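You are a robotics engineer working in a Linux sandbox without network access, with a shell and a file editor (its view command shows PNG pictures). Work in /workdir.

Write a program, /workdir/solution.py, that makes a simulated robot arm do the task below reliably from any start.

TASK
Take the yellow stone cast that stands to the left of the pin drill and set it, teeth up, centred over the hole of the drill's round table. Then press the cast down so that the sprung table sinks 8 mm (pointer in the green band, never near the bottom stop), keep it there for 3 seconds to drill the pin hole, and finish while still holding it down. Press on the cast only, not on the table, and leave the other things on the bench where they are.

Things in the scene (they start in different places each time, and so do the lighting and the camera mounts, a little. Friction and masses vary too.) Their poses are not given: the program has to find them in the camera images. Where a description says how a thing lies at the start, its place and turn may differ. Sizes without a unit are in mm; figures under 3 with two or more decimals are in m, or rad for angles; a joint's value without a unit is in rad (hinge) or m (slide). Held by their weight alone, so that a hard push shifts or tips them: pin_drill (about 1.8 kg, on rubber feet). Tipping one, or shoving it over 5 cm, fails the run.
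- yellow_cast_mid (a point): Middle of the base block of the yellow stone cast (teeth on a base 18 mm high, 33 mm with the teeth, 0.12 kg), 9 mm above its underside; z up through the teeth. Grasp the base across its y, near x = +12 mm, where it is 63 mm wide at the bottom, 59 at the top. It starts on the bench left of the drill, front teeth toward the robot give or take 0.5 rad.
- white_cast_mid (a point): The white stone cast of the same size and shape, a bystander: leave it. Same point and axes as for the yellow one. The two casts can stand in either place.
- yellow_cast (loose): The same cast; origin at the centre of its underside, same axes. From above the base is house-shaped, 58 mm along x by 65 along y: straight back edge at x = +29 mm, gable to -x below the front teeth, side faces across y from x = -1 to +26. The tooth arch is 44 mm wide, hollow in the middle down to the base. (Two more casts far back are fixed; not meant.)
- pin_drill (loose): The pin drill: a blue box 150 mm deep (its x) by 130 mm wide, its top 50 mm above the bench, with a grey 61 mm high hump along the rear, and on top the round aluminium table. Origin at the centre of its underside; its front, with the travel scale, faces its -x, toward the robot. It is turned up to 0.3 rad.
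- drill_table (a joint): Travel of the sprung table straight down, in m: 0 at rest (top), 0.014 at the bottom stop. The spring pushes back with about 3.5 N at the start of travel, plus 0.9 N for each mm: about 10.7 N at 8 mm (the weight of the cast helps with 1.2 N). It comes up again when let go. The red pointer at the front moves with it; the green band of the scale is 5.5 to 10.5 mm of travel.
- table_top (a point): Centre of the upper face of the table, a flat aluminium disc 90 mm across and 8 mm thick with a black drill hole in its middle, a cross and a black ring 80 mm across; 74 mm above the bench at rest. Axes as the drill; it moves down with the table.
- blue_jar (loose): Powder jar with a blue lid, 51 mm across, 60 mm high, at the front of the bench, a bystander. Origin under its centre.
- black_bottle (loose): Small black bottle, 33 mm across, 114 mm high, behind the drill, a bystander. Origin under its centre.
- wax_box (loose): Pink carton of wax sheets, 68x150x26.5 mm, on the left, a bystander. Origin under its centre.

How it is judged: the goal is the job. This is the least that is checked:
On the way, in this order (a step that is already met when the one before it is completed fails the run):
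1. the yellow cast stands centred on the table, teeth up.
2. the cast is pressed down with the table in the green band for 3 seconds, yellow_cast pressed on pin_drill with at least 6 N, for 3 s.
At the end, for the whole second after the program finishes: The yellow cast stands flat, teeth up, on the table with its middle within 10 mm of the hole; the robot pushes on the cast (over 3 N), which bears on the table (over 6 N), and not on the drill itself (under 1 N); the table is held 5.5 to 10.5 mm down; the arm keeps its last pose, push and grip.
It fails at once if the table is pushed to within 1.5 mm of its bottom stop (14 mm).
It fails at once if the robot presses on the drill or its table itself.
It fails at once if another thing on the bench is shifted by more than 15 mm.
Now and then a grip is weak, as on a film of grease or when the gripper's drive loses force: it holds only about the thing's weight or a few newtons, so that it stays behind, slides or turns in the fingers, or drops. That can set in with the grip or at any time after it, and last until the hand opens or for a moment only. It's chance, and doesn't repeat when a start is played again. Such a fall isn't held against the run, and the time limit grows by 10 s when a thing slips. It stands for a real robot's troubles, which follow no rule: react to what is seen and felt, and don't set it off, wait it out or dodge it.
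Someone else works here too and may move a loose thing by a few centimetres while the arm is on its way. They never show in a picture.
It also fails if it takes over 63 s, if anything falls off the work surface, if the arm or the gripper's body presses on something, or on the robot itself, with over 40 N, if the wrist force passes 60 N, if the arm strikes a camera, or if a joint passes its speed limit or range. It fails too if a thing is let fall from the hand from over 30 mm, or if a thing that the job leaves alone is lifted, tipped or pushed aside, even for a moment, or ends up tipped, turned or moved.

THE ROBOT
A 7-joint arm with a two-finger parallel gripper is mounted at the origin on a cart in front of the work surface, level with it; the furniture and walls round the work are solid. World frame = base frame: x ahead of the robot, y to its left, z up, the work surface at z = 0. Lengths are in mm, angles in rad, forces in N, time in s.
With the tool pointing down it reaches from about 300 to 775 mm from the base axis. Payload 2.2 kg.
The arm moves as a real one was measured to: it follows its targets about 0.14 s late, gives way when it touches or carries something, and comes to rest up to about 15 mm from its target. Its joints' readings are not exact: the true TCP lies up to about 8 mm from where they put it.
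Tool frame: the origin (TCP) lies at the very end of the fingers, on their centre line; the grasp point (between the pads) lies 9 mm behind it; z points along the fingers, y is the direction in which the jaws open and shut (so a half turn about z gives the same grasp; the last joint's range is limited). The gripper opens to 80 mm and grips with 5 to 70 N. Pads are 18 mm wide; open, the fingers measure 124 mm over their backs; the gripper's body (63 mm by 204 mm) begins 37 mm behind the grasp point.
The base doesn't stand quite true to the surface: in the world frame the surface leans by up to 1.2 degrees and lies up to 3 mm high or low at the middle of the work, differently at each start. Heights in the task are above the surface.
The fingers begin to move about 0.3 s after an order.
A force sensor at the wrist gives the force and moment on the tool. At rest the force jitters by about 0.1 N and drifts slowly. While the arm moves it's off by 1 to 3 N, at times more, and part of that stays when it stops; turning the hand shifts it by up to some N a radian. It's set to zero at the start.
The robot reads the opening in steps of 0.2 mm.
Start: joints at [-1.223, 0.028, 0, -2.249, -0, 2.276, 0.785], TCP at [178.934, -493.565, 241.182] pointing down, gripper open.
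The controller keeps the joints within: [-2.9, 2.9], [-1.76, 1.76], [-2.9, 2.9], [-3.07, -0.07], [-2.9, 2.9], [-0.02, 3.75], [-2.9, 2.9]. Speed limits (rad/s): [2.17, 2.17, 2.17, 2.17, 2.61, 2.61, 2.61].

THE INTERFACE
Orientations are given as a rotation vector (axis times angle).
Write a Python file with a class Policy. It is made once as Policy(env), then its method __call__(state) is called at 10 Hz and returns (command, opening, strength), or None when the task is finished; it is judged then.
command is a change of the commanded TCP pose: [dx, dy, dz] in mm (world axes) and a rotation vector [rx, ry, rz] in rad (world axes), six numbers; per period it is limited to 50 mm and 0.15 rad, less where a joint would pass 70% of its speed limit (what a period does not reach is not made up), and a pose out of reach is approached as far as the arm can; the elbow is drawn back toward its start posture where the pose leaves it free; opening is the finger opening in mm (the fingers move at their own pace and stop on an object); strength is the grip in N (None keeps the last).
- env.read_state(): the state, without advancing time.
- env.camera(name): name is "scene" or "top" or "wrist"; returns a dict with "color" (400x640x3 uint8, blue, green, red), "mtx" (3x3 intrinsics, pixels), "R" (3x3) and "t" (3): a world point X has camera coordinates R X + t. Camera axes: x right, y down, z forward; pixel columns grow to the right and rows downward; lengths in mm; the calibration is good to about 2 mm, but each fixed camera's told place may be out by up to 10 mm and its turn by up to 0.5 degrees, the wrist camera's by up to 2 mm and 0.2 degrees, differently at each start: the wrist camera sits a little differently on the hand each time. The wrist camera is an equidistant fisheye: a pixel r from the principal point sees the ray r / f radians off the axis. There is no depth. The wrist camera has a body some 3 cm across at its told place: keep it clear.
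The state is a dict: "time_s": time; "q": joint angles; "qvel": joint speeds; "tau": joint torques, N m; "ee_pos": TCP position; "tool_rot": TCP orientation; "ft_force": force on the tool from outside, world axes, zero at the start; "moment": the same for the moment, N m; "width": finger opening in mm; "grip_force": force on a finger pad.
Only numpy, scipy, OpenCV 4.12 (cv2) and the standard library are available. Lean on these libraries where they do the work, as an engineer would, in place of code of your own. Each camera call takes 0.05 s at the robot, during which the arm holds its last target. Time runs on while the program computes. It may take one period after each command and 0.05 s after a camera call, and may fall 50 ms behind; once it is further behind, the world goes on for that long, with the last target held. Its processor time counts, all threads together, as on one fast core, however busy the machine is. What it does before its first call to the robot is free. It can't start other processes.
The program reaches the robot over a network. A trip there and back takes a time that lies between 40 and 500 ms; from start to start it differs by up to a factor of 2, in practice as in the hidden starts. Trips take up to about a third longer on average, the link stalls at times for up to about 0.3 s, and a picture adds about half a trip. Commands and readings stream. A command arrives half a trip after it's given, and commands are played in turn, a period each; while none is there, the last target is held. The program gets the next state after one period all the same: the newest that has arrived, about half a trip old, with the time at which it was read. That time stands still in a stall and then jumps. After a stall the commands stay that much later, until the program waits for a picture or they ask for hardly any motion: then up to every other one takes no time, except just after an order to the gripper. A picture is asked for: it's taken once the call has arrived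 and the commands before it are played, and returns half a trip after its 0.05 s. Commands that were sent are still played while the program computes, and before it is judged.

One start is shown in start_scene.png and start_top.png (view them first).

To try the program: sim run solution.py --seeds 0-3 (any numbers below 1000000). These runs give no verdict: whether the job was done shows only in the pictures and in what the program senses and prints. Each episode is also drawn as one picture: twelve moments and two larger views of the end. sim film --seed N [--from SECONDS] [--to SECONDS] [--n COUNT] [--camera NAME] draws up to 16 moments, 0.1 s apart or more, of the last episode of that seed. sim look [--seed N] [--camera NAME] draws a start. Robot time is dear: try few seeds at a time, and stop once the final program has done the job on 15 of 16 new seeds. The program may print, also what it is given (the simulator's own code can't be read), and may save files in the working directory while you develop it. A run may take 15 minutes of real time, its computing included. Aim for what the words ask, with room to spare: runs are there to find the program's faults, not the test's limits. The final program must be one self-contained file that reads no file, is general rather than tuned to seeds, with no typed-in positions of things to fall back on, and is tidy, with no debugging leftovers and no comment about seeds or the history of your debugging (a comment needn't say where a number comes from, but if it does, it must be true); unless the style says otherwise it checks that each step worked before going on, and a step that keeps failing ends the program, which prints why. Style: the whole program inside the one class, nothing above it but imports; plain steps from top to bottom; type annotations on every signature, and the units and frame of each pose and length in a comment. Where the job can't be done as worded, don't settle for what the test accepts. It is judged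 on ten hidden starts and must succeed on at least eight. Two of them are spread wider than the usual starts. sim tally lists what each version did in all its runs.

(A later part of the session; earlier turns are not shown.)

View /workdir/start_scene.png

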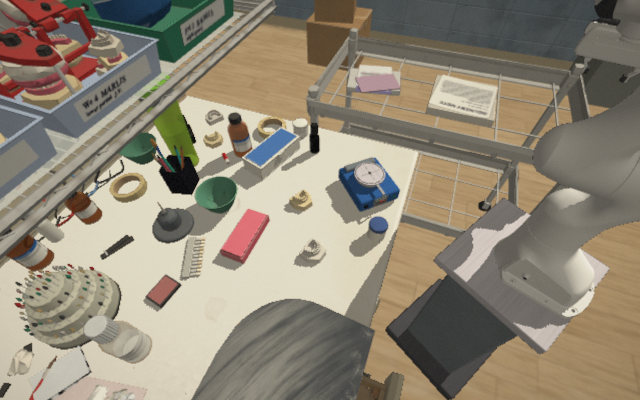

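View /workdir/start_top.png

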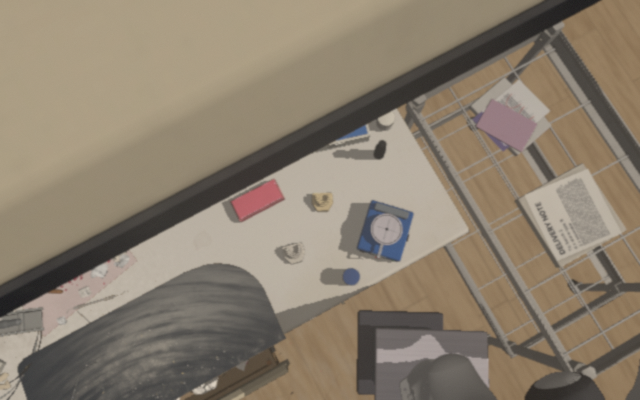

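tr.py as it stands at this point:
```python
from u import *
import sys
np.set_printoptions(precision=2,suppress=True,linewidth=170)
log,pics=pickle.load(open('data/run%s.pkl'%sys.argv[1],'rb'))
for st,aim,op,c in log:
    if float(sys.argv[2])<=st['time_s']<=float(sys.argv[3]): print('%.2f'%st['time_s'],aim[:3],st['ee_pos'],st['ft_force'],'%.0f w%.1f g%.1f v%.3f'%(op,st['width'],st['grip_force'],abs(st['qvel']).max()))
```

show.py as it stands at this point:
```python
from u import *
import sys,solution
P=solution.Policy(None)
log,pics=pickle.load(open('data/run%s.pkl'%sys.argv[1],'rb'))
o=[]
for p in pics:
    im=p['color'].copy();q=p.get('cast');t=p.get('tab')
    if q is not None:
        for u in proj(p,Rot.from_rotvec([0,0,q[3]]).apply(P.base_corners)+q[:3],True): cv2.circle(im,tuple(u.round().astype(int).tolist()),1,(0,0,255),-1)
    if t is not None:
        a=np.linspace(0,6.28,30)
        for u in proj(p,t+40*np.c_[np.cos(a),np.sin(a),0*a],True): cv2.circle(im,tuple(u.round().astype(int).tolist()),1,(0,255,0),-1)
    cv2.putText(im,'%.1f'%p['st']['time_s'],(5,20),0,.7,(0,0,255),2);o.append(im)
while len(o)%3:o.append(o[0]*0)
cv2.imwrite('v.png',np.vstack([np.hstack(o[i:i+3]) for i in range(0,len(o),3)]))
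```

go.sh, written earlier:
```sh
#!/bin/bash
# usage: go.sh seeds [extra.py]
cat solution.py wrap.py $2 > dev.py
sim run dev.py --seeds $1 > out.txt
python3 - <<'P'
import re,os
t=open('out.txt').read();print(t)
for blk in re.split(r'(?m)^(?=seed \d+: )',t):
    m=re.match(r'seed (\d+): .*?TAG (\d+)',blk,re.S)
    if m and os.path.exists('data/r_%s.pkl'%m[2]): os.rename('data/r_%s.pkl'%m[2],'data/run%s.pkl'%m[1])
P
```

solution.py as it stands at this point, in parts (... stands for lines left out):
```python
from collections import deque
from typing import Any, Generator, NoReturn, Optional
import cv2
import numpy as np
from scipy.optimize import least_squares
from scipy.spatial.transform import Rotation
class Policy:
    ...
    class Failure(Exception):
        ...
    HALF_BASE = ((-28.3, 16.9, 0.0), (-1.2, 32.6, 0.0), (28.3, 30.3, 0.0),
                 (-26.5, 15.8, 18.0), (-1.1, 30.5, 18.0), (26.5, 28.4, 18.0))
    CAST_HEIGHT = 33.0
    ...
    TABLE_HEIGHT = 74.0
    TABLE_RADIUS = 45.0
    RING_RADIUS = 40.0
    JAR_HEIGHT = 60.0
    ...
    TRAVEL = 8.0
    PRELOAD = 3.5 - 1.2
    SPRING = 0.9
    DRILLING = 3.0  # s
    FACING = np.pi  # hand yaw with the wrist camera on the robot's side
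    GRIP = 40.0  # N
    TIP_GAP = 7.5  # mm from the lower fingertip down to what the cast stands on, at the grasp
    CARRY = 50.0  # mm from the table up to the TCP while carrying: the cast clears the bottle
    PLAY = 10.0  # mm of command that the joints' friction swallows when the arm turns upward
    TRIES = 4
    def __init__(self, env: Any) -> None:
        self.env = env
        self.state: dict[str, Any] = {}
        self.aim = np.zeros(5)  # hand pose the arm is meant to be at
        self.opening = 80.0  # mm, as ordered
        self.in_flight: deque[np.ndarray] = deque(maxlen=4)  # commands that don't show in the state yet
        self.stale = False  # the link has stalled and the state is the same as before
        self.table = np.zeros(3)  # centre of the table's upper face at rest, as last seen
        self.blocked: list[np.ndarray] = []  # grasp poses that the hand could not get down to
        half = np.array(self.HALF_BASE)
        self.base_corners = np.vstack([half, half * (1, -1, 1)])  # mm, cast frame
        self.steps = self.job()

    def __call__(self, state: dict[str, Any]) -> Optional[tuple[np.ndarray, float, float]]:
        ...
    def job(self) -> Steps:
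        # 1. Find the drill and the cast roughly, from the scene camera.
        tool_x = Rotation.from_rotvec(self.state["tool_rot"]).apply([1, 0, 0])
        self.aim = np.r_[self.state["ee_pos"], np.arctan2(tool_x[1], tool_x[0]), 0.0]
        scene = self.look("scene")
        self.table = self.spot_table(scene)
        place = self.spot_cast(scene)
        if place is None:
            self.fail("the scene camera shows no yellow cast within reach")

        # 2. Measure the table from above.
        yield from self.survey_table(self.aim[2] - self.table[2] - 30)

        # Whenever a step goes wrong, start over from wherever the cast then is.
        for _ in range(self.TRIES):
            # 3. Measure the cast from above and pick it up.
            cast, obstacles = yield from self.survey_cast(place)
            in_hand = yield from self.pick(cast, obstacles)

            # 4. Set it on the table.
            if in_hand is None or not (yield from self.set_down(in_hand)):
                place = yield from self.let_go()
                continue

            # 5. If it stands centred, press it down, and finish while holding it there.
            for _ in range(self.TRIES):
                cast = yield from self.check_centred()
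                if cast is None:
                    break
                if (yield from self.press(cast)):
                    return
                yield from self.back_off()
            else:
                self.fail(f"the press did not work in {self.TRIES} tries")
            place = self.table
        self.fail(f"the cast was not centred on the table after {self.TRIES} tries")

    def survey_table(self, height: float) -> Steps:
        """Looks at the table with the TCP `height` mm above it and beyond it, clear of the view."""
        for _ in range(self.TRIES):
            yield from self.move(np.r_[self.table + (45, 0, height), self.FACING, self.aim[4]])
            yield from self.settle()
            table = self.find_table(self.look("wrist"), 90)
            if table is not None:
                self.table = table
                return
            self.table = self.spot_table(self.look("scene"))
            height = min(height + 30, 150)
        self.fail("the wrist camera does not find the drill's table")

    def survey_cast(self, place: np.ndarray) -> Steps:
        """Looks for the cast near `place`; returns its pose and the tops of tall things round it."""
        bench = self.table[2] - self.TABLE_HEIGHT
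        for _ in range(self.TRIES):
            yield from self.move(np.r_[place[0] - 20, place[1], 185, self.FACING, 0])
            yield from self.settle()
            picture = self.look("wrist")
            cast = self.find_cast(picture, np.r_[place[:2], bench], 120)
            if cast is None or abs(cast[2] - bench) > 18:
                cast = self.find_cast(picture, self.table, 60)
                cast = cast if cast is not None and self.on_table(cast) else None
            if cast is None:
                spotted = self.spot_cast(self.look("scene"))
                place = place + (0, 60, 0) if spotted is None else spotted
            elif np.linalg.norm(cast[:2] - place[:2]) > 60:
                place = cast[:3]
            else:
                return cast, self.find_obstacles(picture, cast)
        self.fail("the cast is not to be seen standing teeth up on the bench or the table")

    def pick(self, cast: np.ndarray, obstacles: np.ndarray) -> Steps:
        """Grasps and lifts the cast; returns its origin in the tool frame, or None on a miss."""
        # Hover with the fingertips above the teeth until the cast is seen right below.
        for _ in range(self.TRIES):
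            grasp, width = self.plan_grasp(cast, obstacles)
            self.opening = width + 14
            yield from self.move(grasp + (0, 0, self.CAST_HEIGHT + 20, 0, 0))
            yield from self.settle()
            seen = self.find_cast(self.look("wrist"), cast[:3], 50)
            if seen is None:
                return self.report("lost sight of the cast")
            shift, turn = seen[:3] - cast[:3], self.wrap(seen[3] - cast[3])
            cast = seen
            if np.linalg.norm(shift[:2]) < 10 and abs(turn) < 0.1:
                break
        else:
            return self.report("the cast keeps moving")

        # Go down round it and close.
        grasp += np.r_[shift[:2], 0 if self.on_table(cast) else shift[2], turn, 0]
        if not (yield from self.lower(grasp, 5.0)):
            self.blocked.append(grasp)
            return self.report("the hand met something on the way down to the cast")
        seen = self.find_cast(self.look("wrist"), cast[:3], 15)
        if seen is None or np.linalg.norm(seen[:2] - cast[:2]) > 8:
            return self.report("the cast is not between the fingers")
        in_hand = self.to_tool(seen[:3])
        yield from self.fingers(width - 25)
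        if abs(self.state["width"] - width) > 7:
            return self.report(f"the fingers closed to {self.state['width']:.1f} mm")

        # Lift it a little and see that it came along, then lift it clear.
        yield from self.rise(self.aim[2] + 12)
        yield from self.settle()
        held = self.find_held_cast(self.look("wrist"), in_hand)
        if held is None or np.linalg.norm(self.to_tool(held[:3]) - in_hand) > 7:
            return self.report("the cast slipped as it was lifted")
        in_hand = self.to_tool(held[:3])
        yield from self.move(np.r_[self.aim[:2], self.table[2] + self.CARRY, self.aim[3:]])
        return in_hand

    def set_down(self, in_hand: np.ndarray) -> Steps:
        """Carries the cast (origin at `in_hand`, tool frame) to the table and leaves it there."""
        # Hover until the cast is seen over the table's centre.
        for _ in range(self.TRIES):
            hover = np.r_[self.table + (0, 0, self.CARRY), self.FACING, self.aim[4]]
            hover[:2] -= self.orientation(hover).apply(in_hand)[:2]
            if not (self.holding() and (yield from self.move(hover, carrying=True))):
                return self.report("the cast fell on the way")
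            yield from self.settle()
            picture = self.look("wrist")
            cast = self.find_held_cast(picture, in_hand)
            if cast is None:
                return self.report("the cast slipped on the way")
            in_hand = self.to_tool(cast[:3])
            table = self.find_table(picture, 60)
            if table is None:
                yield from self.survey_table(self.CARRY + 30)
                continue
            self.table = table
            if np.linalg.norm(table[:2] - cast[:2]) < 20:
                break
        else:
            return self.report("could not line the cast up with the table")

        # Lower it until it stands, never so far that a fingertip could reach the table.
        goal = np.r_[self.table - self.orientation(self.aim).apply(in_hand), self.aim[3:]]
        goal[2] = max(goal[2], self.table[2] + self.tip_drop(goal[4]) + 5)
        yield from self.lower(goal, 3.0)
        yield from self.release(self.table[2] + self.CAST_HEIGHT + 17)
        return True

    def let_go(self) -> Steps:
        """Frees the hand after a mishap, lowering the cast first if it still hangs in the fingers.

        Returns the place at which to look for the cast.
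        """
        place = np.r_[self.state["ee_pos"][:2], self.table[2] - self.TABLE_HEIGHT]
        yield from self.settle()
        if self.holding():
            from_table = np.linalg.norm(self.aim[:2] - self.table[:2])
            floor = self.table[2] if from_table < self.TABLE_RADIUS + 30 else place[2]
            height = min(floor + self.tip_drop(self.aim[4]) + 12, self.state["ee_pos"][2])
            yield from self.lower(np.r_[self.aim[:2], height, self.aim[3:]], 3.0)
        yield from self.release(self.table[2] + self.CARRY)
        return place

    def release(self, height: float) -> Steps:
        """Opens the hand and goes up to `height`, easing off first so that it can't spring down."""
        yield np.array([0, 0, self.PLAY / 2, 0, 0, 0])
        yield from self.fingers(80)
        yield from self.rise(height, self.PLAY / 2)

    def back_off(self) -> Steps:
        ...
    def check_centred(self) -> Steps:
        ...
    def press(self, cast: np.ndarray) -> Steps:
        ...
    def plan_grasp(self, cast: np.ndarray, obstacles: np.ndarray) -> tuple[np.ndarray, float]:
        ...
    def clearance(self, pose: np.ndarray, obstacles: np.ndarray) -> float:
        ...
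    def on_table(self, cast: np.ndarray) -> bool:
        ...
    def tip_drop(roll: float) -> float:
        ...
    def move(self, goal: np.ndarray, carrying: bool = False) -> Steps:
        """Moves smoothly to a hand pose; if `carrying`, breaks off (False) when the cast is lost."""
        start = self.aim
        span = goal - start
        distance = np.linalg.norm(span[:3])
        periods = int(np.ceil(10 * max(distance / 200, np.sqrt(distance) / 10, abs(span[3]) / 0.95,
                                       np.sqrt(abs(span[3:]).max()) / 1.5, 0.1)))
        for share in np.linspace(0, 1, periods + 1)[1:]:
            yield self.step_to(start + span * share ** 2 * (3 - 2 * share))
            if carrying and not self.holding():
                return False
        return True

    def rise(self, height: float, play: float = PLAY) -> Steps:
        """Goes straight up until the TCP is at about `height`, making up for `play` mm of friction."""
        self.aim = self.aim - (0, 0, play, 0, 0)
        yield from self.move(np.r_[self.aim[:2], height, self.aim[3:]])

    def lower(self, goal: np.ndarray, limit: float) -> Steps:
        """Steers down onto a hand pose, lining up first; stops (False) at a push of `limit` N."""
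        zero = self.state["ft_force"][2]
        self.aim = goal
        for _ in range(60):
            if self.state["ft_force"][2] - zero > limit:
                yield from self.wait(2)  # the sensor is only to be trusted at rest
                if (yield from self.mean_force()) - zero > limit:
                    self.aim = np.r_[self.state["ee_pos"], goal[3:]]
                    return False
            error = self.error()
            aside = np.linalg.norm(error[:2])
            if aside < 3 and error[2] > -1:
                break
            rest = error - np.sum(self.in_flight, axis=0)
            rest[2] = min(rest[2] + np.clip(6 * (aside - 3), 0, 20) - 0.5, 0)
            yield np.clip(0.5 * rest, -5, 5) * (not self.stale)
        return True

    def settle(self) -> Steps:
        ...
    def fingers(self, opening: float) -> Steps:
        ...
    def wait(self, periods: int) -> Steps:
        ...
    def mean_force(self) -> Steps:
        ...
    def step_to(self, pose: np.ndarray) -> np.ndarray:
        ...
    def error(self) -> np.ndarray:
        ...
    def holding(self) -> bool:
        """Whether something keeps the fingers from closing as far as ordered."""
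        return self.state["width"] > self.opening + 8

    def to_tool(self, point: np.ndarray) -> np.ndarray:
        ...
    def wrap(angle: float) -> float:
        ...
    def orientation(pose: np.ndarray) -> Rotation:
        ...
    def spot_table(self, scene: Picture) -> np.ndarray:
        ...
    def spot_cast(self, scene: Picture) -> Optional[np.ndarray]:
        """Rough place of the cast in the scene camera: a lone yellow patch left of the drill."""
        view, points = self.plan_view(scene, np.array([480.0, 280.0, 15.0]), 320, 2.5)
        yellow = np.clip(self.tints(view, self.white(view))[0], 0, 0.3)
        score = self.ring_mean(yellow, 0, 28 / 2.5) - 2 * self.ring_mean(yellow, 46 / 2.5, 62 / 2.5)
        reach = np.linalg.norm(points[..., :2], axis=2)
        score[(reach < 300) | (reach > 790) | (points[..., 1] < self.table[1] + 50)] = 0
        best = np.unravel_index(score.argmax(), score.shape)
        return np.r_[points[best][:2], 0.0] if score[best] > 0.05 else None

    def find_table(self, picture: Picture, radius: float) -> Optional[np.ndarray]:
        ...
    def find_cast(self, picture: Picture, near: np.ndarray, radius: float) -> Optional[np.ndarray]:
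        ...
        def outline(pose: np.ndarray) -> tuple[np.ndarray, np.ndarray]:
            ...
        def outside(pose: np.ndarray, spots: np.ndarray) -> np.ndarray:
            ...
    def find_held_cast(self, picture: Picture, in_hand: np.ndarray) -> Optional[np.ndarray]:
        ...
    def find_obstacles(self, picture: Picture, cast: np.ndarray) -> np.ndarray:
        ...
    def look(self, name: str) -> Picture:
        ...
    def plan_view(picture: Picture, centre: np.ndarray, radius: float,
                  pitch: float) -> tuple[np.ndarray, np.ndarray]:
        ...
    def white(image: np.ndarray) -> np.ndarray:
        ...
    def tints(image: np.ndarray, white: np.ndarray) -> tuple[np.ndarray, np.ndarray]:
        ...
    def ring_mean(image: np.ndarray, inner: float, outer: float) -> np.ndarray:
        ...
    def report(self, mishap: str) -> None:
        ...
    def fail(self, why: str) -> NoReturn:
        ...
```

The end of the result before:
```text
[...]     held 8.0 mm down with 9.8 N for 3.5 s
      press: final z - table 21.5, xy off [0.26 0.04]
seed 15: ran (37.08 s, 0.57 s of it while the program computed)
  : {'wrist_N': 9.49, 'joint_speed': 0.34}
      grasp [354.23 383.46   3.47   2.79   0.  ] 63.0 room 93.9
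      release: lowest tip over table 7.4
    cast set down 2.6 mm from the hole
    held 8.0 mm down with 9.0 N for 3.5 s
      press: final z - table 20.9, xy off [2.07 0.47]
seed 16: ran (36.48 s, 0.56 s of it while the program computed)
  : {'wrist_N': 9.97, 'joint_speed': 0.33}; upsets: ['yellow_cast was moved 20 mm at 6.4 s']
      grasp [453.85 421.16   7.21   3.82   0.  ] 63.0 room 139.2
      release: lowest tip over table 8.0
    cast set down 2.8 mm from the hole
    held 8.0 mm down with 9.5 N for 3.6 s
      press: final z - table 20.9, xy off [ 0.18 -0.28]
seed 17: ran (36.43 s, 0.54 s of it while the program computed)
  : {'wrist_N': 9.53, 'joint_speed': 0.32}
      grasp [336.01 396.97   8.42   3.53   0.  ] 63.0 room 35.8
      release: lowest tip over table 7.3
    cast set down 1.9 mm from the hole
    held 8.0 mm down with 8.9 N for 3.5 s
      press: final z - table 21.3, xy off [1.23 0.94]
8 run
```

```bash
cd /workdir; python3 tr.py 10 12.9 15.5 | cut -c1-120; echo;python3 tr.py 10 24 26.3 | cut -c1-120; echo; python3 tr.py 11 12.3 14.8 | cut -c1-120; grep -A22 "^seed 10: ran" out.txt | cut -c1-120; python3 show.py 10
```

View /workdir/v.png

```text
12.96 [468.2  407.18   8.63] [468.31 407.18   8.94] [1.   0.51 0.31] 38 w77.0 g0.0 v0.007
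13.18 [468.2  407.18   8.63] [468.21 407.2    8.83] [0.53 0.38 0.44] 38 w77.0 g0.0 v0.003
13.28 [468.2  407.18   8.63] [468.24 407.16   8.82] [0.9  0.58 0.25] 38 w77.0 g0.0 v0.012
13.38 [468.2  407.18   8.63] [468.28 407.1    8.81] [0.76 0.54 0.15] 38 w77.0 g0.0 v0.015
13.48 [468.2  407.18   8.63] [468.3  407.07   8.78] [1.1  0.17 0.16] 38 w76.2 g0.0 v0.018
13.58 [468.2  407.18   8.63] [468.29 407.09   8.76] [0.68 0.37 0.  ] 38 w68.5 g0.0 v0.017
13.68 [468.2  407.18   8.63] [468.17 407.22   8.69] [0.6  0.39 0.94] 38 w61.4 g39.4 v0.016
13.78 [468.2  407.18   8.63] [468.17 407.22   8.68] [0.38 0.27 1.02] 38 w61.4 g39.4 v0.017
13.88 [468.2  407.18   8.63] [469.68 408.1    9.73] [1.23 1.05 1.75] 38 w61.4 g7.4 v0.049
13.98 [468.2  407.18   0.92] [470.66 408.54  10.43] [0.97 0.56 1.4 ] 38 w61.4 g4.1 v0.015
14.08 [468.2  407.18   6.37] [470.65 408.53  10.41] [1.21 0.48 1.6 ] 38 w61.4 g4.1 v0.013
14.18 [468.2  407.18  12.88] [470.64 408.53  10.39] [1.36 0.44 1.67] 38 w61.4 g4.1 v0.013
14.28 [468.2  407.18  18.34] [470.67 408.55  10.4 ] [0.97 0.22 1.68] 38 w61.4 g4.1 v0.015
14.38 [468.2  407.18  20.63] [470.86 408.65  10.54] [0.7  0.17 1.01] 38 w61.4 g4.1 v0.014
14.48 [468.2  407.18  20.63] [471.93 409.15  11.35] [ 0.97 -0.16  0.3 ] 38 w61.0 g4.1 v0.031
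14.58 [468.2  407.18  20.63] [473.66 410.11  13.66] [ 1.42 -0.17  0.55] 38 w59.9 g4.1 v0.044
14.68 [468.2  407.18  20.63] [475.31 411.21  17.51] [1.32 0.56 0.87] 38 w58.4 g4.1 v0.071
14.78 [468.2  407.18  20.63] [476.02 412.41  21.32] [ 0.64  0.7  -0.45] 38 w43.9 g0.0 v0.053
14.88 [468.2  407.18  20.63] [475.6  413.    22.51] [ 1.08  0.34 -0.33] 38 w43.2 g4.1 v0.015
14.98 [468.2  407.18  20.63] [475.48 413.09  22.49] [ 0.84  0.6  -0.3 ] 38 w43.2 g4.1 v0.011
15.36 [468.2  407.18  20.63] [475.47 413.07  22.45] [1.03 0.36 0.17] 38 w43.2 g4.1 v0.003
15.47 [468.2  407.18  20.63] [475.47 413.07  22.45] [0.99 0.6  0.09] 38 w43.2 g4.1 v0.006

24.16 [466.53 407.23   8.42] [466.83 407.21   8.94] [0.63 0.56 0.42] 38 w77.0 g0.0 v0.002
24.26 [466.53 407.23   8.42] [466.83 407.2    8.93] [0.94 0.47 0.28] 38 w77.0 g0.0 v0.002
24.36 [466.53 407.23   8.42] [466.86 407.19   8.94] [ 0.97  0.52 -0.08] 38 w77.0 g0.0 v0.003
24.45 [466.53 407.23   8.42] [466.88 407.17   8.94] [1.06 0.57 0.18] 38 w77.0 g0.0 v0.002
24.56 [466.53 407.23   8.42] [466.89 407.16   8.94] [0.67 0.58 0.13] 38 w71.5 g0.0 v0.004
24.66 [466.53 407.23   8.42] [466.85 407.23   8.94] [ 1.15  0.64 -0.63] 38 w62.1 g10.2 v0.010
24.76 [466.53 407.23   8.42] [466.83 407.24   8.88] [0.38 0.41 0.3 ] 38 w61.2 g39.4 v0.004
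24.86 [466.53 407.23   8.42] [467.57 407.72   9.39] [2.03 0.2  4.27] 38 w61.2 g17.0 v0.058
24.96 [466.53 407.23   8.42] [469.63 408.73  10.9 ] [1.19 0.42 2.15] 38 w60.8 g8.7 v0.023
25.05 [466.53 407.23   0.71] [469.95 408.88  11.14] [1.39 0.47 2.52] 38 w60.8 g8.6 v0.003
25.16 [466.53 407.23   6.16] [469.95 408.88  11.14] [1.06 0.23 2.11] 38 w60.8 g8.6 v0.002
25.26 [466.53 407.23  12.67] [469.96 408.89  11.15] [ 0.98 -0.02  1.94] 38 w60.8 g8.6 v0.002
25.36 [466.53 407.23  18.13] [470.12 408.97  11.27] [ 1.17 -0.05  1.79] 38 w60.8 g8.6 v0.012
25.45 [466.53 407.23  20.42] [471.03 409.41  11.95] [ 1.23 -0.22  1.96] 38 w60.3 g8.6 v0.034
25.56 [466.53 407.23  20.42] [473.19 410.44  14.35] [ 1.36 -0.17  1.23] 38 w59.3 g8.6 v0.041
25.66 [466.53 407.23  20.42] [475.04 411.68  18.35] [0.   1.24 4.57] 38 w57.1 g9.0 v0.075
25.76 [466.53 407.23  20.42] [475.36 412.89  22.21] [ 0.43  0.02 -0.55] 38 w43.0 g8.5 v0.062
25.86 [466.53 407.23  20.42] [474.7  413.27  22.73] [ 0.72  0.32 -1.01] 38 w42.8 g8.6 v0.021
25.96 [466.53 407.23  20.42] [474.28 413.36  22.62] [ 0.54  0.41 -0.91] 38 w42.8 g8.6 v0.003
26.27 [466.53 407.23  20.42] [474.22 413.34  22.6 ] [ 0.59  0.36 -0.81] 38 w42.8 g8.6 v0.002

12.37 [382.17 324.13   3.03] [382.87 324.07   3.95] [-0.45  0.07  0.43] 31 w70.0 g0.0 v0.039
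12.72 [382.17 324.13   3.03] [382.1  324.13   3.11] [-0.31  0.37  0.07] 31 w70.0 g0.0 v0.002
12.82 [382.17 324.13   3.03] [382.12 324.11   3.1 ] [-0.09  0.14  0.23] 31 w70.0 g0.0 v0.012
12.92 [382.17 324.13   3.03] [382.19 324.01   3.08] [-0.47  0.41  0.04] 31 w70.0 g0.0 v0.024
13.02 [382.17 324.13   3.03] [382.23 323.95   3.06] [-0.41  0.72  0.27] 31 w69.8 g0.0 v0.025
13.11 [382.17 324.13   3.03] [382.21 323.96   3.04] [-0.32  0.46  0.16] 31 w63.8 g0.0 v0.025
13.22 [382.17 324.13   3.03] [382.14 324.     3.  ] [-0.42  0.37 -0.12] 31 w54.8 g39.7 v0.022
13.32 [382.17 324.13   3.03] [382.14 324.     2.98] [-0.87  0.19  1.13] 31 w54.8 g39.7 v0.021
13.42 [382.17 324.13   3.03] [382.39 324.25   3.16] [-1.57 -0.52  4.79] 31 w55.0 g25.0 v0.022
13.52 [382.17 324.13  -4.69] [382.8  324.68   3.43] [-1.83 -0.73  4.56] 31 w55.0 g21.6 v0.021
13.62 [382.17 324.13   0.77] [382.86 324.74   3.46] [-2.08 -0.54  4.78] 31 w55.0 g21.6 v0.022
13.72 [382.17 324.13   7.28] [382.91 324.79   3.48] [-1.81 -0.74  4.26] 31 w55.0 g21.5 v0.021
13.82 [382.17 324.13  12.74] [383.2  325.1    3.68] [-2.27 -0.7   4.14] 31 w54.8 g21.5 v0.024
13.92 [382.17 324.13  15.03] [384.11 326.04   4.82] [-1.41  0.05  3.3 ] 31 w54.6 g21.5 v0.035
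14.02 [382.17 324.13  15.03] [385.66 327.67   8.08] [-1.33  0.65  4.04] 31 w53.7 g21.5 v0.089
14.12 [382.17 324.13  15.03] [387.41 329.46  12.93] [-1.26  0.32  3.93] 31 w52.0 g21.5 v0.111
14.22 [382.17 324.13  15.03] [388.98 329.96  17.12] [-0.6   0.52  0.5 ] 31 w35.1 g0.0 v0.063
14.32 [382.17 324.13  15.03] [388.84 329.88  17.58] [-0.88  0.97  0.05] 31 w31.5 g0.2 v0.017
14.42 [382.17 324.13  15.03] [388.6  329.95  17.51] [-0.79  0.83  0.24] 31 w31.0 g0.6 v0.014
14.71 [382.17 324.13  15.03] [388.58 329.94  17.48] [-0.77  0.38  1.3 ] 31 w31.0 g1.3 v0.004
seed 10: ran (58.87 s, 1.08 s of it while the program computed)
  peaks (forces smoothed over 0.04 s; joint_speed as a share of its limit): {'wrist_N': 9.72, 'joint_speed': 0.34}
  printed:
    TAG 1799222107921188
     5.5 table [558.16  97.24  72.13]
     8.3 cast [459.55 401.89  -1.18   0.42] ee [441.78 398.62 184.4 ] w 80.0 g 0.0
      grasp [468.67 405.99   6.32   3.56   0.  ] 63.0 room 99.6
     10.3 cast [459.08 403.07   1.13   0.43] ee [464.91 401.84  58.45] w 77.0 g 0.0
     12.9 cast [459.13 403.31   0.89   0.43] ee [468.34 407.19   9.  ] w 77.0 g 0.0
    15.3 s: the cast slipped as it was lifted
      release: lowest tip over table -49.7
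     19.3 cast [457.78 401.51  -0.33   0.45] ee [466.3  420.82 197.99] w 80.0 g 0.0
      grasp [466.76 405.9    7.17   3.6    0.  ] 63.0 room 110.3
     21.2 cast [457.54 402.84   0.92   0.45] ee [466.67 408.21  76.79] w 77.0 g 0.0
     24.0 cast [457.51 403.26   0.81   0.45] ee [466.83 407.24   9.04] w 77.0 g 0.0
    26.2 s: the cast slipped as it was lifted
      release: lowest tip over table -49.5
     30.2 cast [455.57 400.76  -0.04   0.48] ee [464.9  418.63 198.45] w 80.0 g 0.0
      grasp [464.44 405.38   7.46   3.62   0.  ] 63.0 room 112.8
     32.1 cast [455.41 402.11   0.91   0.48] ee [467.04 406.54  76.64] w 77.0 g 0.0
     35.1 cast [455.39 402.55   0.85   0.48] ee [464.39 406.69   8.51] w 77.0 g 0.0
     37.2 cast [461.88 406.08  11.84   0.48] ee [470.21 412.    19.01] w 61.4 g 39.3
     40.9 cast [561.32 101.6  115.32  -0.01] ee [571.41 103.86 121.61] w 61.4 g 39.3
```

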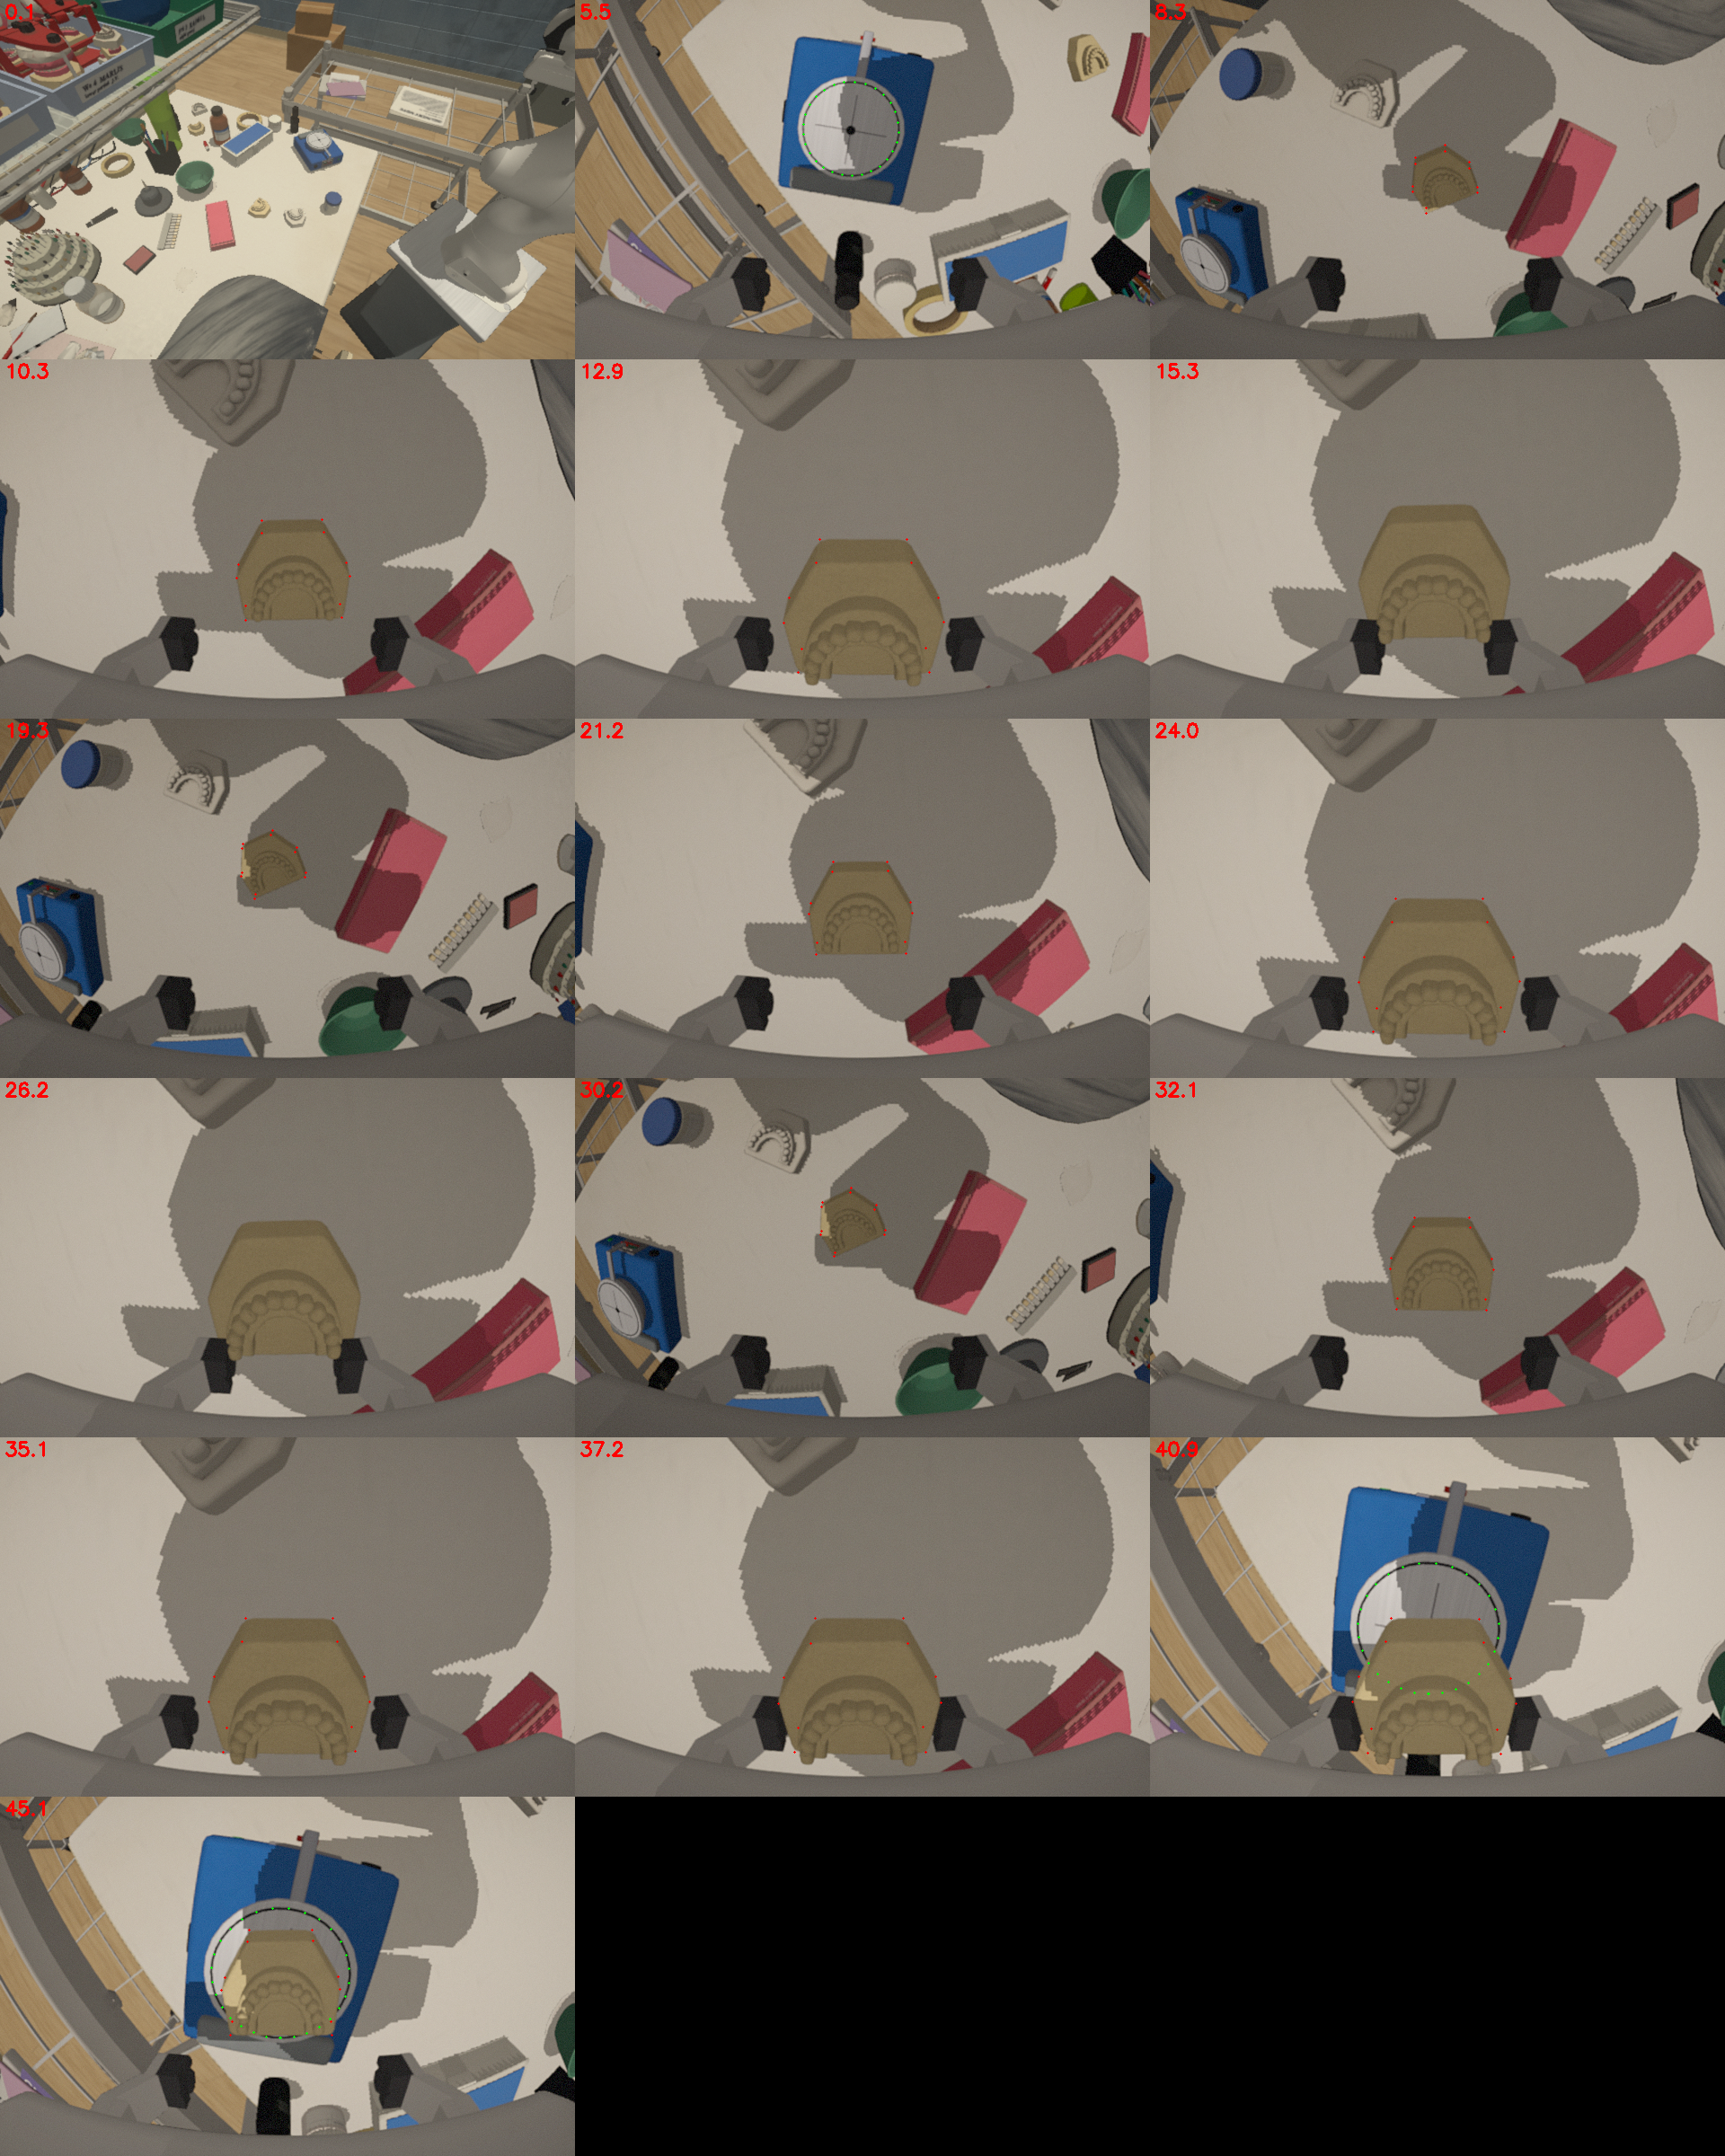

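```bash
cd /workdir; python3 - <<'E'
s=open('solution.py').read()
def between(a,b,new):
    global s
    i=s.index(a);j=s.index(b,i);s=s[:i]+new+s[j:]
def rep(a,b):
    global s
    assert a in s,a
    s=s.replace(a,b)
between("        place = self.spot_cast(scene)","    def survey_table",'''        self.place = self.spot_cast(scene)
        if self.place is None:
            self.fail("the scene camera shows no yellow cast within reach")

        # 2. Measure the table from above, staying high on the way there.
        yield from self.survey_table(140)

        # Whenever a step goes wrong, start over from wherever the cast then is.
        for _ in range(self.TRIES):
            # 3. Measure the cast from above and pick it up.
            cast, obstacles = yield from self.survey_cast()
            in_hand = yield from self.pick(cast, obstacles)

            # 4. Set it on the table.
            if in_hand is None or not (yield from self.set_down(in_hand)):
                yield from self.let_go()
                continue

            # 5. If it stands centred, press it down, and finish while holding it there.
            for _ in range(self.TRIES):
                cast = yield from self.check_centred()
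                if cast is None:
                    break
                if (yield from self.press(cast)):
                    return
                yield from self.back_off()
            else:
                self.fail(f"the press did not work in {self.TRIES} tries")
        self.fail(f"the cast was not centred on the table after {self.TRIES} tries")

''')
between("    def survey_cast(","    def pick(",'''    def survey_cast(self) -> Steps:
        """Looks for the cast from above; returns its pose and the tops of tall things round it."""
        bench = self.table[2] - self.TABLE_HEIGHT
        for _ in range(self.TRIES):
            yield from self.move(np.r_[self.place - (20, 0), 185, self.FACING, 0])
            yield from self.settle()
            picture = self.look("wrist")
            cast = self.find_cast(picture, np.r_[self.place, bench], 120)
            if cast is None or abs(cast[2] - bench) > 18:
                cast = self.find_cast(picture, self.table, 60)
                cast = cast if cast is not None and self.on_table(cast) else None
            if cast is None:
                spotted = self.spot_cast(self.look("scene"))
                self.place = self.place + (0, 60) if spotted is None else spotted
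                continue
            in_full_view = np.linalg.norm(cast[:2] - self.place) < 60
            self.place = cast[:2]
            if in_full_view:
                return cast, self.find_obstacles(picture, cast)
        self.fail("the cast is not to be seen standing teeth up on the bench or the table")

''')
between("        # Go down round it and close.","        # Lift it a little",'''        # Go down round it and close; take a fresh grip if the pads don't press as they should.
        grasp += np.r_[shift[:2], 0 if self.on_table(cast) else shift[2], turn, 0]
        for _ in range(self.TRIES):
            if not (yield from self.lower(grasp, 5.0)):
                self.blocked.append(grasp)
                return self.report("the hand met something on the way down to the cast")
            seen = self.find_cast(self.look("wrist"), cast[:3], 15)
            if seen is None or np.linalg.norm(seen[:2] - cast[:2]) > 8:
                return self.report("the cast is not between the fingers")
            in_hand = self.to_tool(seen[:3])
            yield from self.fingers(self.CLOSED)
            if abs(self.state["width"] - width) > 7:
                return self.report(f"the fingers closed to {self.state['width']:.1f} mm")
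            if self.state["grip_force"] > 0.75 * self.GRIP:
                break
            self.report(f"the grip is only {self.state['grip_force']:.0f} N")
            yield from self.fingers(width + 14)
        else:
            return self.report("the grip stays weak")

''')
rep('''    TIP_GAP =''','''    CLOSED = 15.0  # mm, the opening ordered for a grip
    TIP_GAP =''')
rep("TRIES = 4","TRIES = 5")
rep('''        self.blocked: list''','''        self.place: Optional[np.ndarray] = None  # (x, y) where the cast was last seen or felt
        self.blocked: list''')
rep("return np.r_[points[best][:2], 0.0] if","return points[best][:2] if")
rep("Rough place of the cast in","Rough (x, y) of the cast in")
between("    def let_go(","    def release(",'''    def let_go(self) -> Steps:
        """Frees the hand after a mishap, setting the cast down first if it still hangs in the fingers."""
        yield from self.settle()
        if self.holding():
            over_table = np.linalg.norm(self.aim[:2] - self.table[:2]) < self.TABLE_RADIUS + 30
            floor = self.table[2] - (0 if over_table else self.TABLE_HEIGHT)
            height = min(floor + self.tip_drop(self.aim[4]) + 12, self.state["ee_pos"][2])
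            yield from self.lower(np.r_[self.aim[:2], height, self.aim[3:]], 3.0, speed=25)
        yield from self.release(self.table[2] + self.CARRY)

''')
rep('''            if carrying and not self.holding():
                return False
''','''            if carrying and not self.holding():
                return False
            if carrying and self.state["grip_force"] > 1:
                self.place = self.state["ee_pos"][:2]
''')
rep('''    def lower(self, goal: np.ndarray, limit: float) -> Steps:
        """Steers down onto a hand pose, lining up first; stops (False) at a push of `limit` N."""''','''    def lower(self, goal: np.ndarray, limit: float, speed: float = 50) -> Steps:
        """Steers down onto a hand pose at up to `speed` mm/s, lining up over it first.

        Stops and returns False if something pushes back with over `limit` N.
        """''')
rep("np.clip(0.5 * rest, -5, 5)","np.clip(0.5 * rest, -speed / 10, speed / 10)")
rep("for _ in range(60):\n            if self.state[\"ft","for _ in range(80):\n            if self.state[\"ft")
rep("self.opening + 8","self.opening + 4")
rep('''        yield from self.lower(goal, 3.0)
''','''        yield from self.lower(goal, 3.0)
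        self.place = self.table[:2]
''')
open('solution.py','w').write(s)
E
cat > drop.py <<'E'
    _n=0
    def set_down(s,h):
        g=super().set_down(h); s._n+=1; k=0; res=None
        s._at=[0.25,0.55,0.8,0.97][int(abs(s.table[0])*100)%4]; p0=s.state['ee_pos'][:2].copy(); done=s._n>1
        while True:
            try: c=next(g)
            except StopIteration as e: return e.value
            yield c
            left=np.linalg.norm(s.aim[:2]-s.table[:2])/np.linalg.norm(p0-s.table[:2])
            if not done and 1-left>s._at*0.95:
                done=True; print('  DROP at share',s._at,s.state['time_s']); s.opening=68
                s.holding=lambda:True; s._k=4
            if getattr(s,'_k',0):
                s._k-=1
                if s._k==0: s.opening=s.CLOSED; del s.holding
E
./go.sh 18-21 drop.py | grep -v drawn
```

```text
seed 18: ran (49.78 s, 0.86 s of it while the program computed)
  peaks (forces smoothed over 0.04 s; joint_speed as a share of its limit): {'wrist_N': 10.0, 'joint_speed': 0.55}; upsets: ['yellow_cast was moved 35 mm at 6.6 s']
  printed:
    TAG 1799222258291923
     5.8 table [398.8 215.2  76.8]
     7.7 cast [457.93 353.43  -0.67   0.34] ee [402.98 330.25 184.72] w 80.0 g 0.0
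      grasp [457.93 353.43   9.95   1.91   0.08] 56.0 room 1.0
     9.9 cast [456.4  353.62   2.89   0.34] ee [456.03 347.11  62.38] w 70.0 g 0.0
     12.4 cast [456.44 353.62   2.83   0.34] ee [456.29 354.09  13.73] w 70.0 g 0.0
     14.7 cast [462.04 358.76  13.13   0.33] ee [461.99 359.22  23.91] w 53.5 g 39.4
      DROP at share 0.97 17.0
     18.0 cast None ee [403.81 226.29 128.52] w 49.9 g 0.0
    18.0 s: the cast slipped on the way
      release: lowest tip over table 47.6
     21.6 cast None ee [403.02 248.26 195.99] w 80.0 g 0.0
     21.6 cast [402.42 225.29  76.99   1.54] ee [403.02 248.26 195.99] w 80.0 g 0.0
      grasp [402.77 235.29  84.49   1.54   0.  ] 63.0 room 7.7
     24.1 cast [402.07 225.57  76.61   1.54] ee [406.44 240.16 157.21] w 77.0 g 0.0
     27.0 cast [401.89 225.71  76.52   1.54] ee [401.72 235.17  84.54] w 77.0 g 0.0
     29.3 cast [404.81 228.08  86.99   1.53] ee [405.44 237.4   94.88] w 60.3 g 39.4
     32.5 cast [406.4  217.7  116.54   3.13] ee [396.48 218.06 125.68] w 60.3 g 39.4
     32.5 table [398.38 215.73  76.26]
      release: lowest tip over table 9.0
     37.1 table [398.26 215.71  76.89]
     37.1 cast [399.6  217.86  76.62  -3.14] ee [397.33 222.3  130.81] w 80.0 g 0.0
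    cast set down 2.5 mm from the hole
    held 8.0 mm down with 9.8 N for 3.5 s
      press: final z - table 20.1, xy off [1.77 1.69]
seed 19: ran (51.17 s, 0.81 s of it while the program computed)
  peaks (forces smoothed over 0.04 s; joint_speed as a share of its limit): {'wrist_N': 9.99, 'joint_speed': 0.52}
  printed:
    TAG 1799222258368978
     5.4 table [426.53 225.07  73.46]
     7.9 cast [411.17 437.45  -3.15   0.19] ee [383.47 441.03 183.2 ] w 80.0 g 0.0
      grasp [420.98 439.39   4.35   3.34   0.  ] 63.0 room 13.1
     9.9 cast [410.2  438.11   0.41   0.2 ] ee [417.36 435.2   56.66] w 77.0 g 0.0
     12.4 cast [410.25 438.24   0.5    0.2 ] ee [420.66 439.76   8.41] w 77.0 g 0.0
     14.7 cast [415.65 442.1   11.22   0.2 ] ee [425.84 445.34  18.44] w 61.0 g 39.3
      DROP at share 0.25 16.325
    17.9 s: the cast slipped on the way
      release: lowest tip over table 51.7
     21.9 cast [445.08 322.04  -3.2   -0.14] ee [421.48 366.55 201.91] w 80.0 g 0.0
      grasp [445.08 322.04   7.42   1.43   0.08] 56.0 room -5.2
     24.4 cast [443.2  324.63  -0.8   -0.13] ee [444.85 322.43  79.27] w 70.0 g 0.0
     27.3 cast [443.07 324.64  -0.34  -0.13] ee [443.07 325.95   9.6 ] w 70.0 g 0.0
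     29.6 cast [446.88 328.94   9.16  -0.14] ee [448.45 329.82  19.43] w 54.1 g 39.4
     33.2 cast [432.64 233.85 110.69   1.53] ee [431.46 235.53 122.06] w 54.1 g 39.4
     33.2 table [426.53 225.54  73.28]
      release: lowest tip over table 7.5
     37.9 table [426.46 225.61  73.5 ]
     37.9 cast [427.67 226.12  72.92   1.57] ee [435.19 230.56 128.37] w 80.0 g 0.0
    cast set down 1.3 mm from the hole
    held 8.0 mm down with 9.5 N for 3.5 s
      press: final z - table 21.5, xy off [ 1.03 -0.15]
seed 20: ran (49.9 s, 1.01 s of it while the program computed)
  peaks (forces smoothed over 0.04 s; joint_speed as a share of its limit): {'wrist_N': 9.66, 'joint_speed': 0.62}; upsets: ['yellow_cast was moved 26 mm at 6.4 s']
  printed:
    TAG 1799222258383798
     5.5 table [495.79 188.95  78.19]
     7.8 cast [290.5  330.1   -0.06   0.39] ee [300.21 307.98 179.62] w 80.0 g 0.0
      grasp [290.5  330.1    7.44   1.96   0.  ] 56.0 room 45.5
     9.8 cast [289.74 332.29  -0.68   0.38] ee [288.63 324.47  61.16] w 70.0 g 0.0
     12.5 cast [289.58 332.45  -0.82   0.39] ee [289.74 332.21   6.93] w 70.0 g 0.0
     14.7 cast [293.   336.96   8.51   0.38] ee [293.56 336.76  16.08] w 54.4 g 39.6
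      DROP at share 0.97 17.2167
     18.2 cast None ee [495.65 192.66 133.17] w 42.4 g 0.0
    18.2 s: the cast slipped on the way
      release: lowest tip over table 54.9
     21.9 cast [497.26 187.11  78.57   1.54] ee [469.56 202.25 195.88] w 80.0 g 0.0
     21.9 cast [497.07 187.21  79.03   1.54] ee [469.56 202.25 195.88] w 80.0 g 0.0
      grasp [497.34 197.2   86.53   1.54   0.  ] 63.0 room 8.3
     24.4 cast [497.7  188.92  78.54   1.54] ee [493.81 199.2  156.14] w 77.0 g 0.0
     27.4 cast [497.82 189.02  77.36   1.54] ee [498.45 199.12  86.81] w 77.0 g 0.0
     29.4 cast [503.5  191.61  87.1    1.53] ee [504.21 201.93  96.55] w 60.1 g 39.3
     32.4 cast [506.17 198.09 115.76  -3.18] ee [495.74 198.74 126.09] w 60.1 g 39.3
     32.4 table [495.32 189.59  78.41]
      release: lowest tip over table 9.2
     37.5 table [495.21 189.43  78.32]
     37.5 cast [497.55 189.17  77.97  -3.13] ee [495.7  192.39 132.52] w 80.0 g 0.0
    cast set down 2.4 mm from the hole
    held 8.0 mm down with 9.5 N for 3.5 s
      press: final z - table 21.2, xy off [1.85 0.29]
seed 21: ran (52.86 s, 0.97 s of it while the program computed)
  peaks (forces smoothed over 0.04 s; joint_speed as a share of its limit): {'wrist_N': 9.96, 'joint_speed': 0.58}
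  printed:
    TAG 1799222258414284
     5.3 table [482.49  82.59  78.15]
     8.0 cast [457.2  378.6   -1.12  -0.39] ee [444.93 368.31 183.42] w 80.0 g 0.0
      grasp [466.43 374.76   6.38   2.75   0.  ] 63.0 room 35.0
     10.0 cast [456.17 378.86   0.66  -0.39] ee [464.56 368.76  58.75] w 77.0 g 0.0
     12.6 cast [456.21 378.82   0.69  -0.39] ee [465.35 375.12   8.55] w 77.0 g 0.0
     14.6 cast [461.76 383.42  11.22  -0.39] ee [471.   379.86  18.56] w 61.2 g 39.4
      DROP at share 0.25 16.375
    18.2 s: the cast slipped on the way
      release: lowest tip over table 51.0
     22.1 cast [513.56 197.6   -3.47  -0.07] ee [470.81 272.8  200.26] w 80.0 g 0.0
     23.6 cast [512.18 199.21  -1.13  -0.08] ee [501.69 206.82 198.87] w 80.0 g 0.0
      grasp [512.18 199.21   6.37   1.5    0.  ] 56.0 room 6.3
     26.1 cast [512.13 200.93   1.3   -0.06] ee [510.69 201.2   77.96] w 70.0 g 0.0
     29.1 cast [511.91 201.01   1.93  -0.07] ee [512.08 201.43   9.1 ] w 70.0 g 0.0
     31.1 cast [518.3  203.76  12.58  -0.07] ee [519.   203.48  18.78] w 54.6 g 39.5
     34.7 cast [492.27  87.46 120.6    1.56] ee [492.59  88.01 126.78] w 54.6 g 39.5
     34.7 table [482.66  82.95  78.6 ]
      release: lowest tip over table 7.1
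     40.1 table [482.61  82.91  78.11]
     40.1 cast [483.82  82.5   77.52   1.56] ee [493.54  84.11 131.86] w 80.0 g 0.0
    cast set down 1.3 mm from the hole
    held 8.0 mm down with 9.4 N for 3.5 s
      press: final z - table 21.9, xy off [-0.96  0.51]
4 run
```

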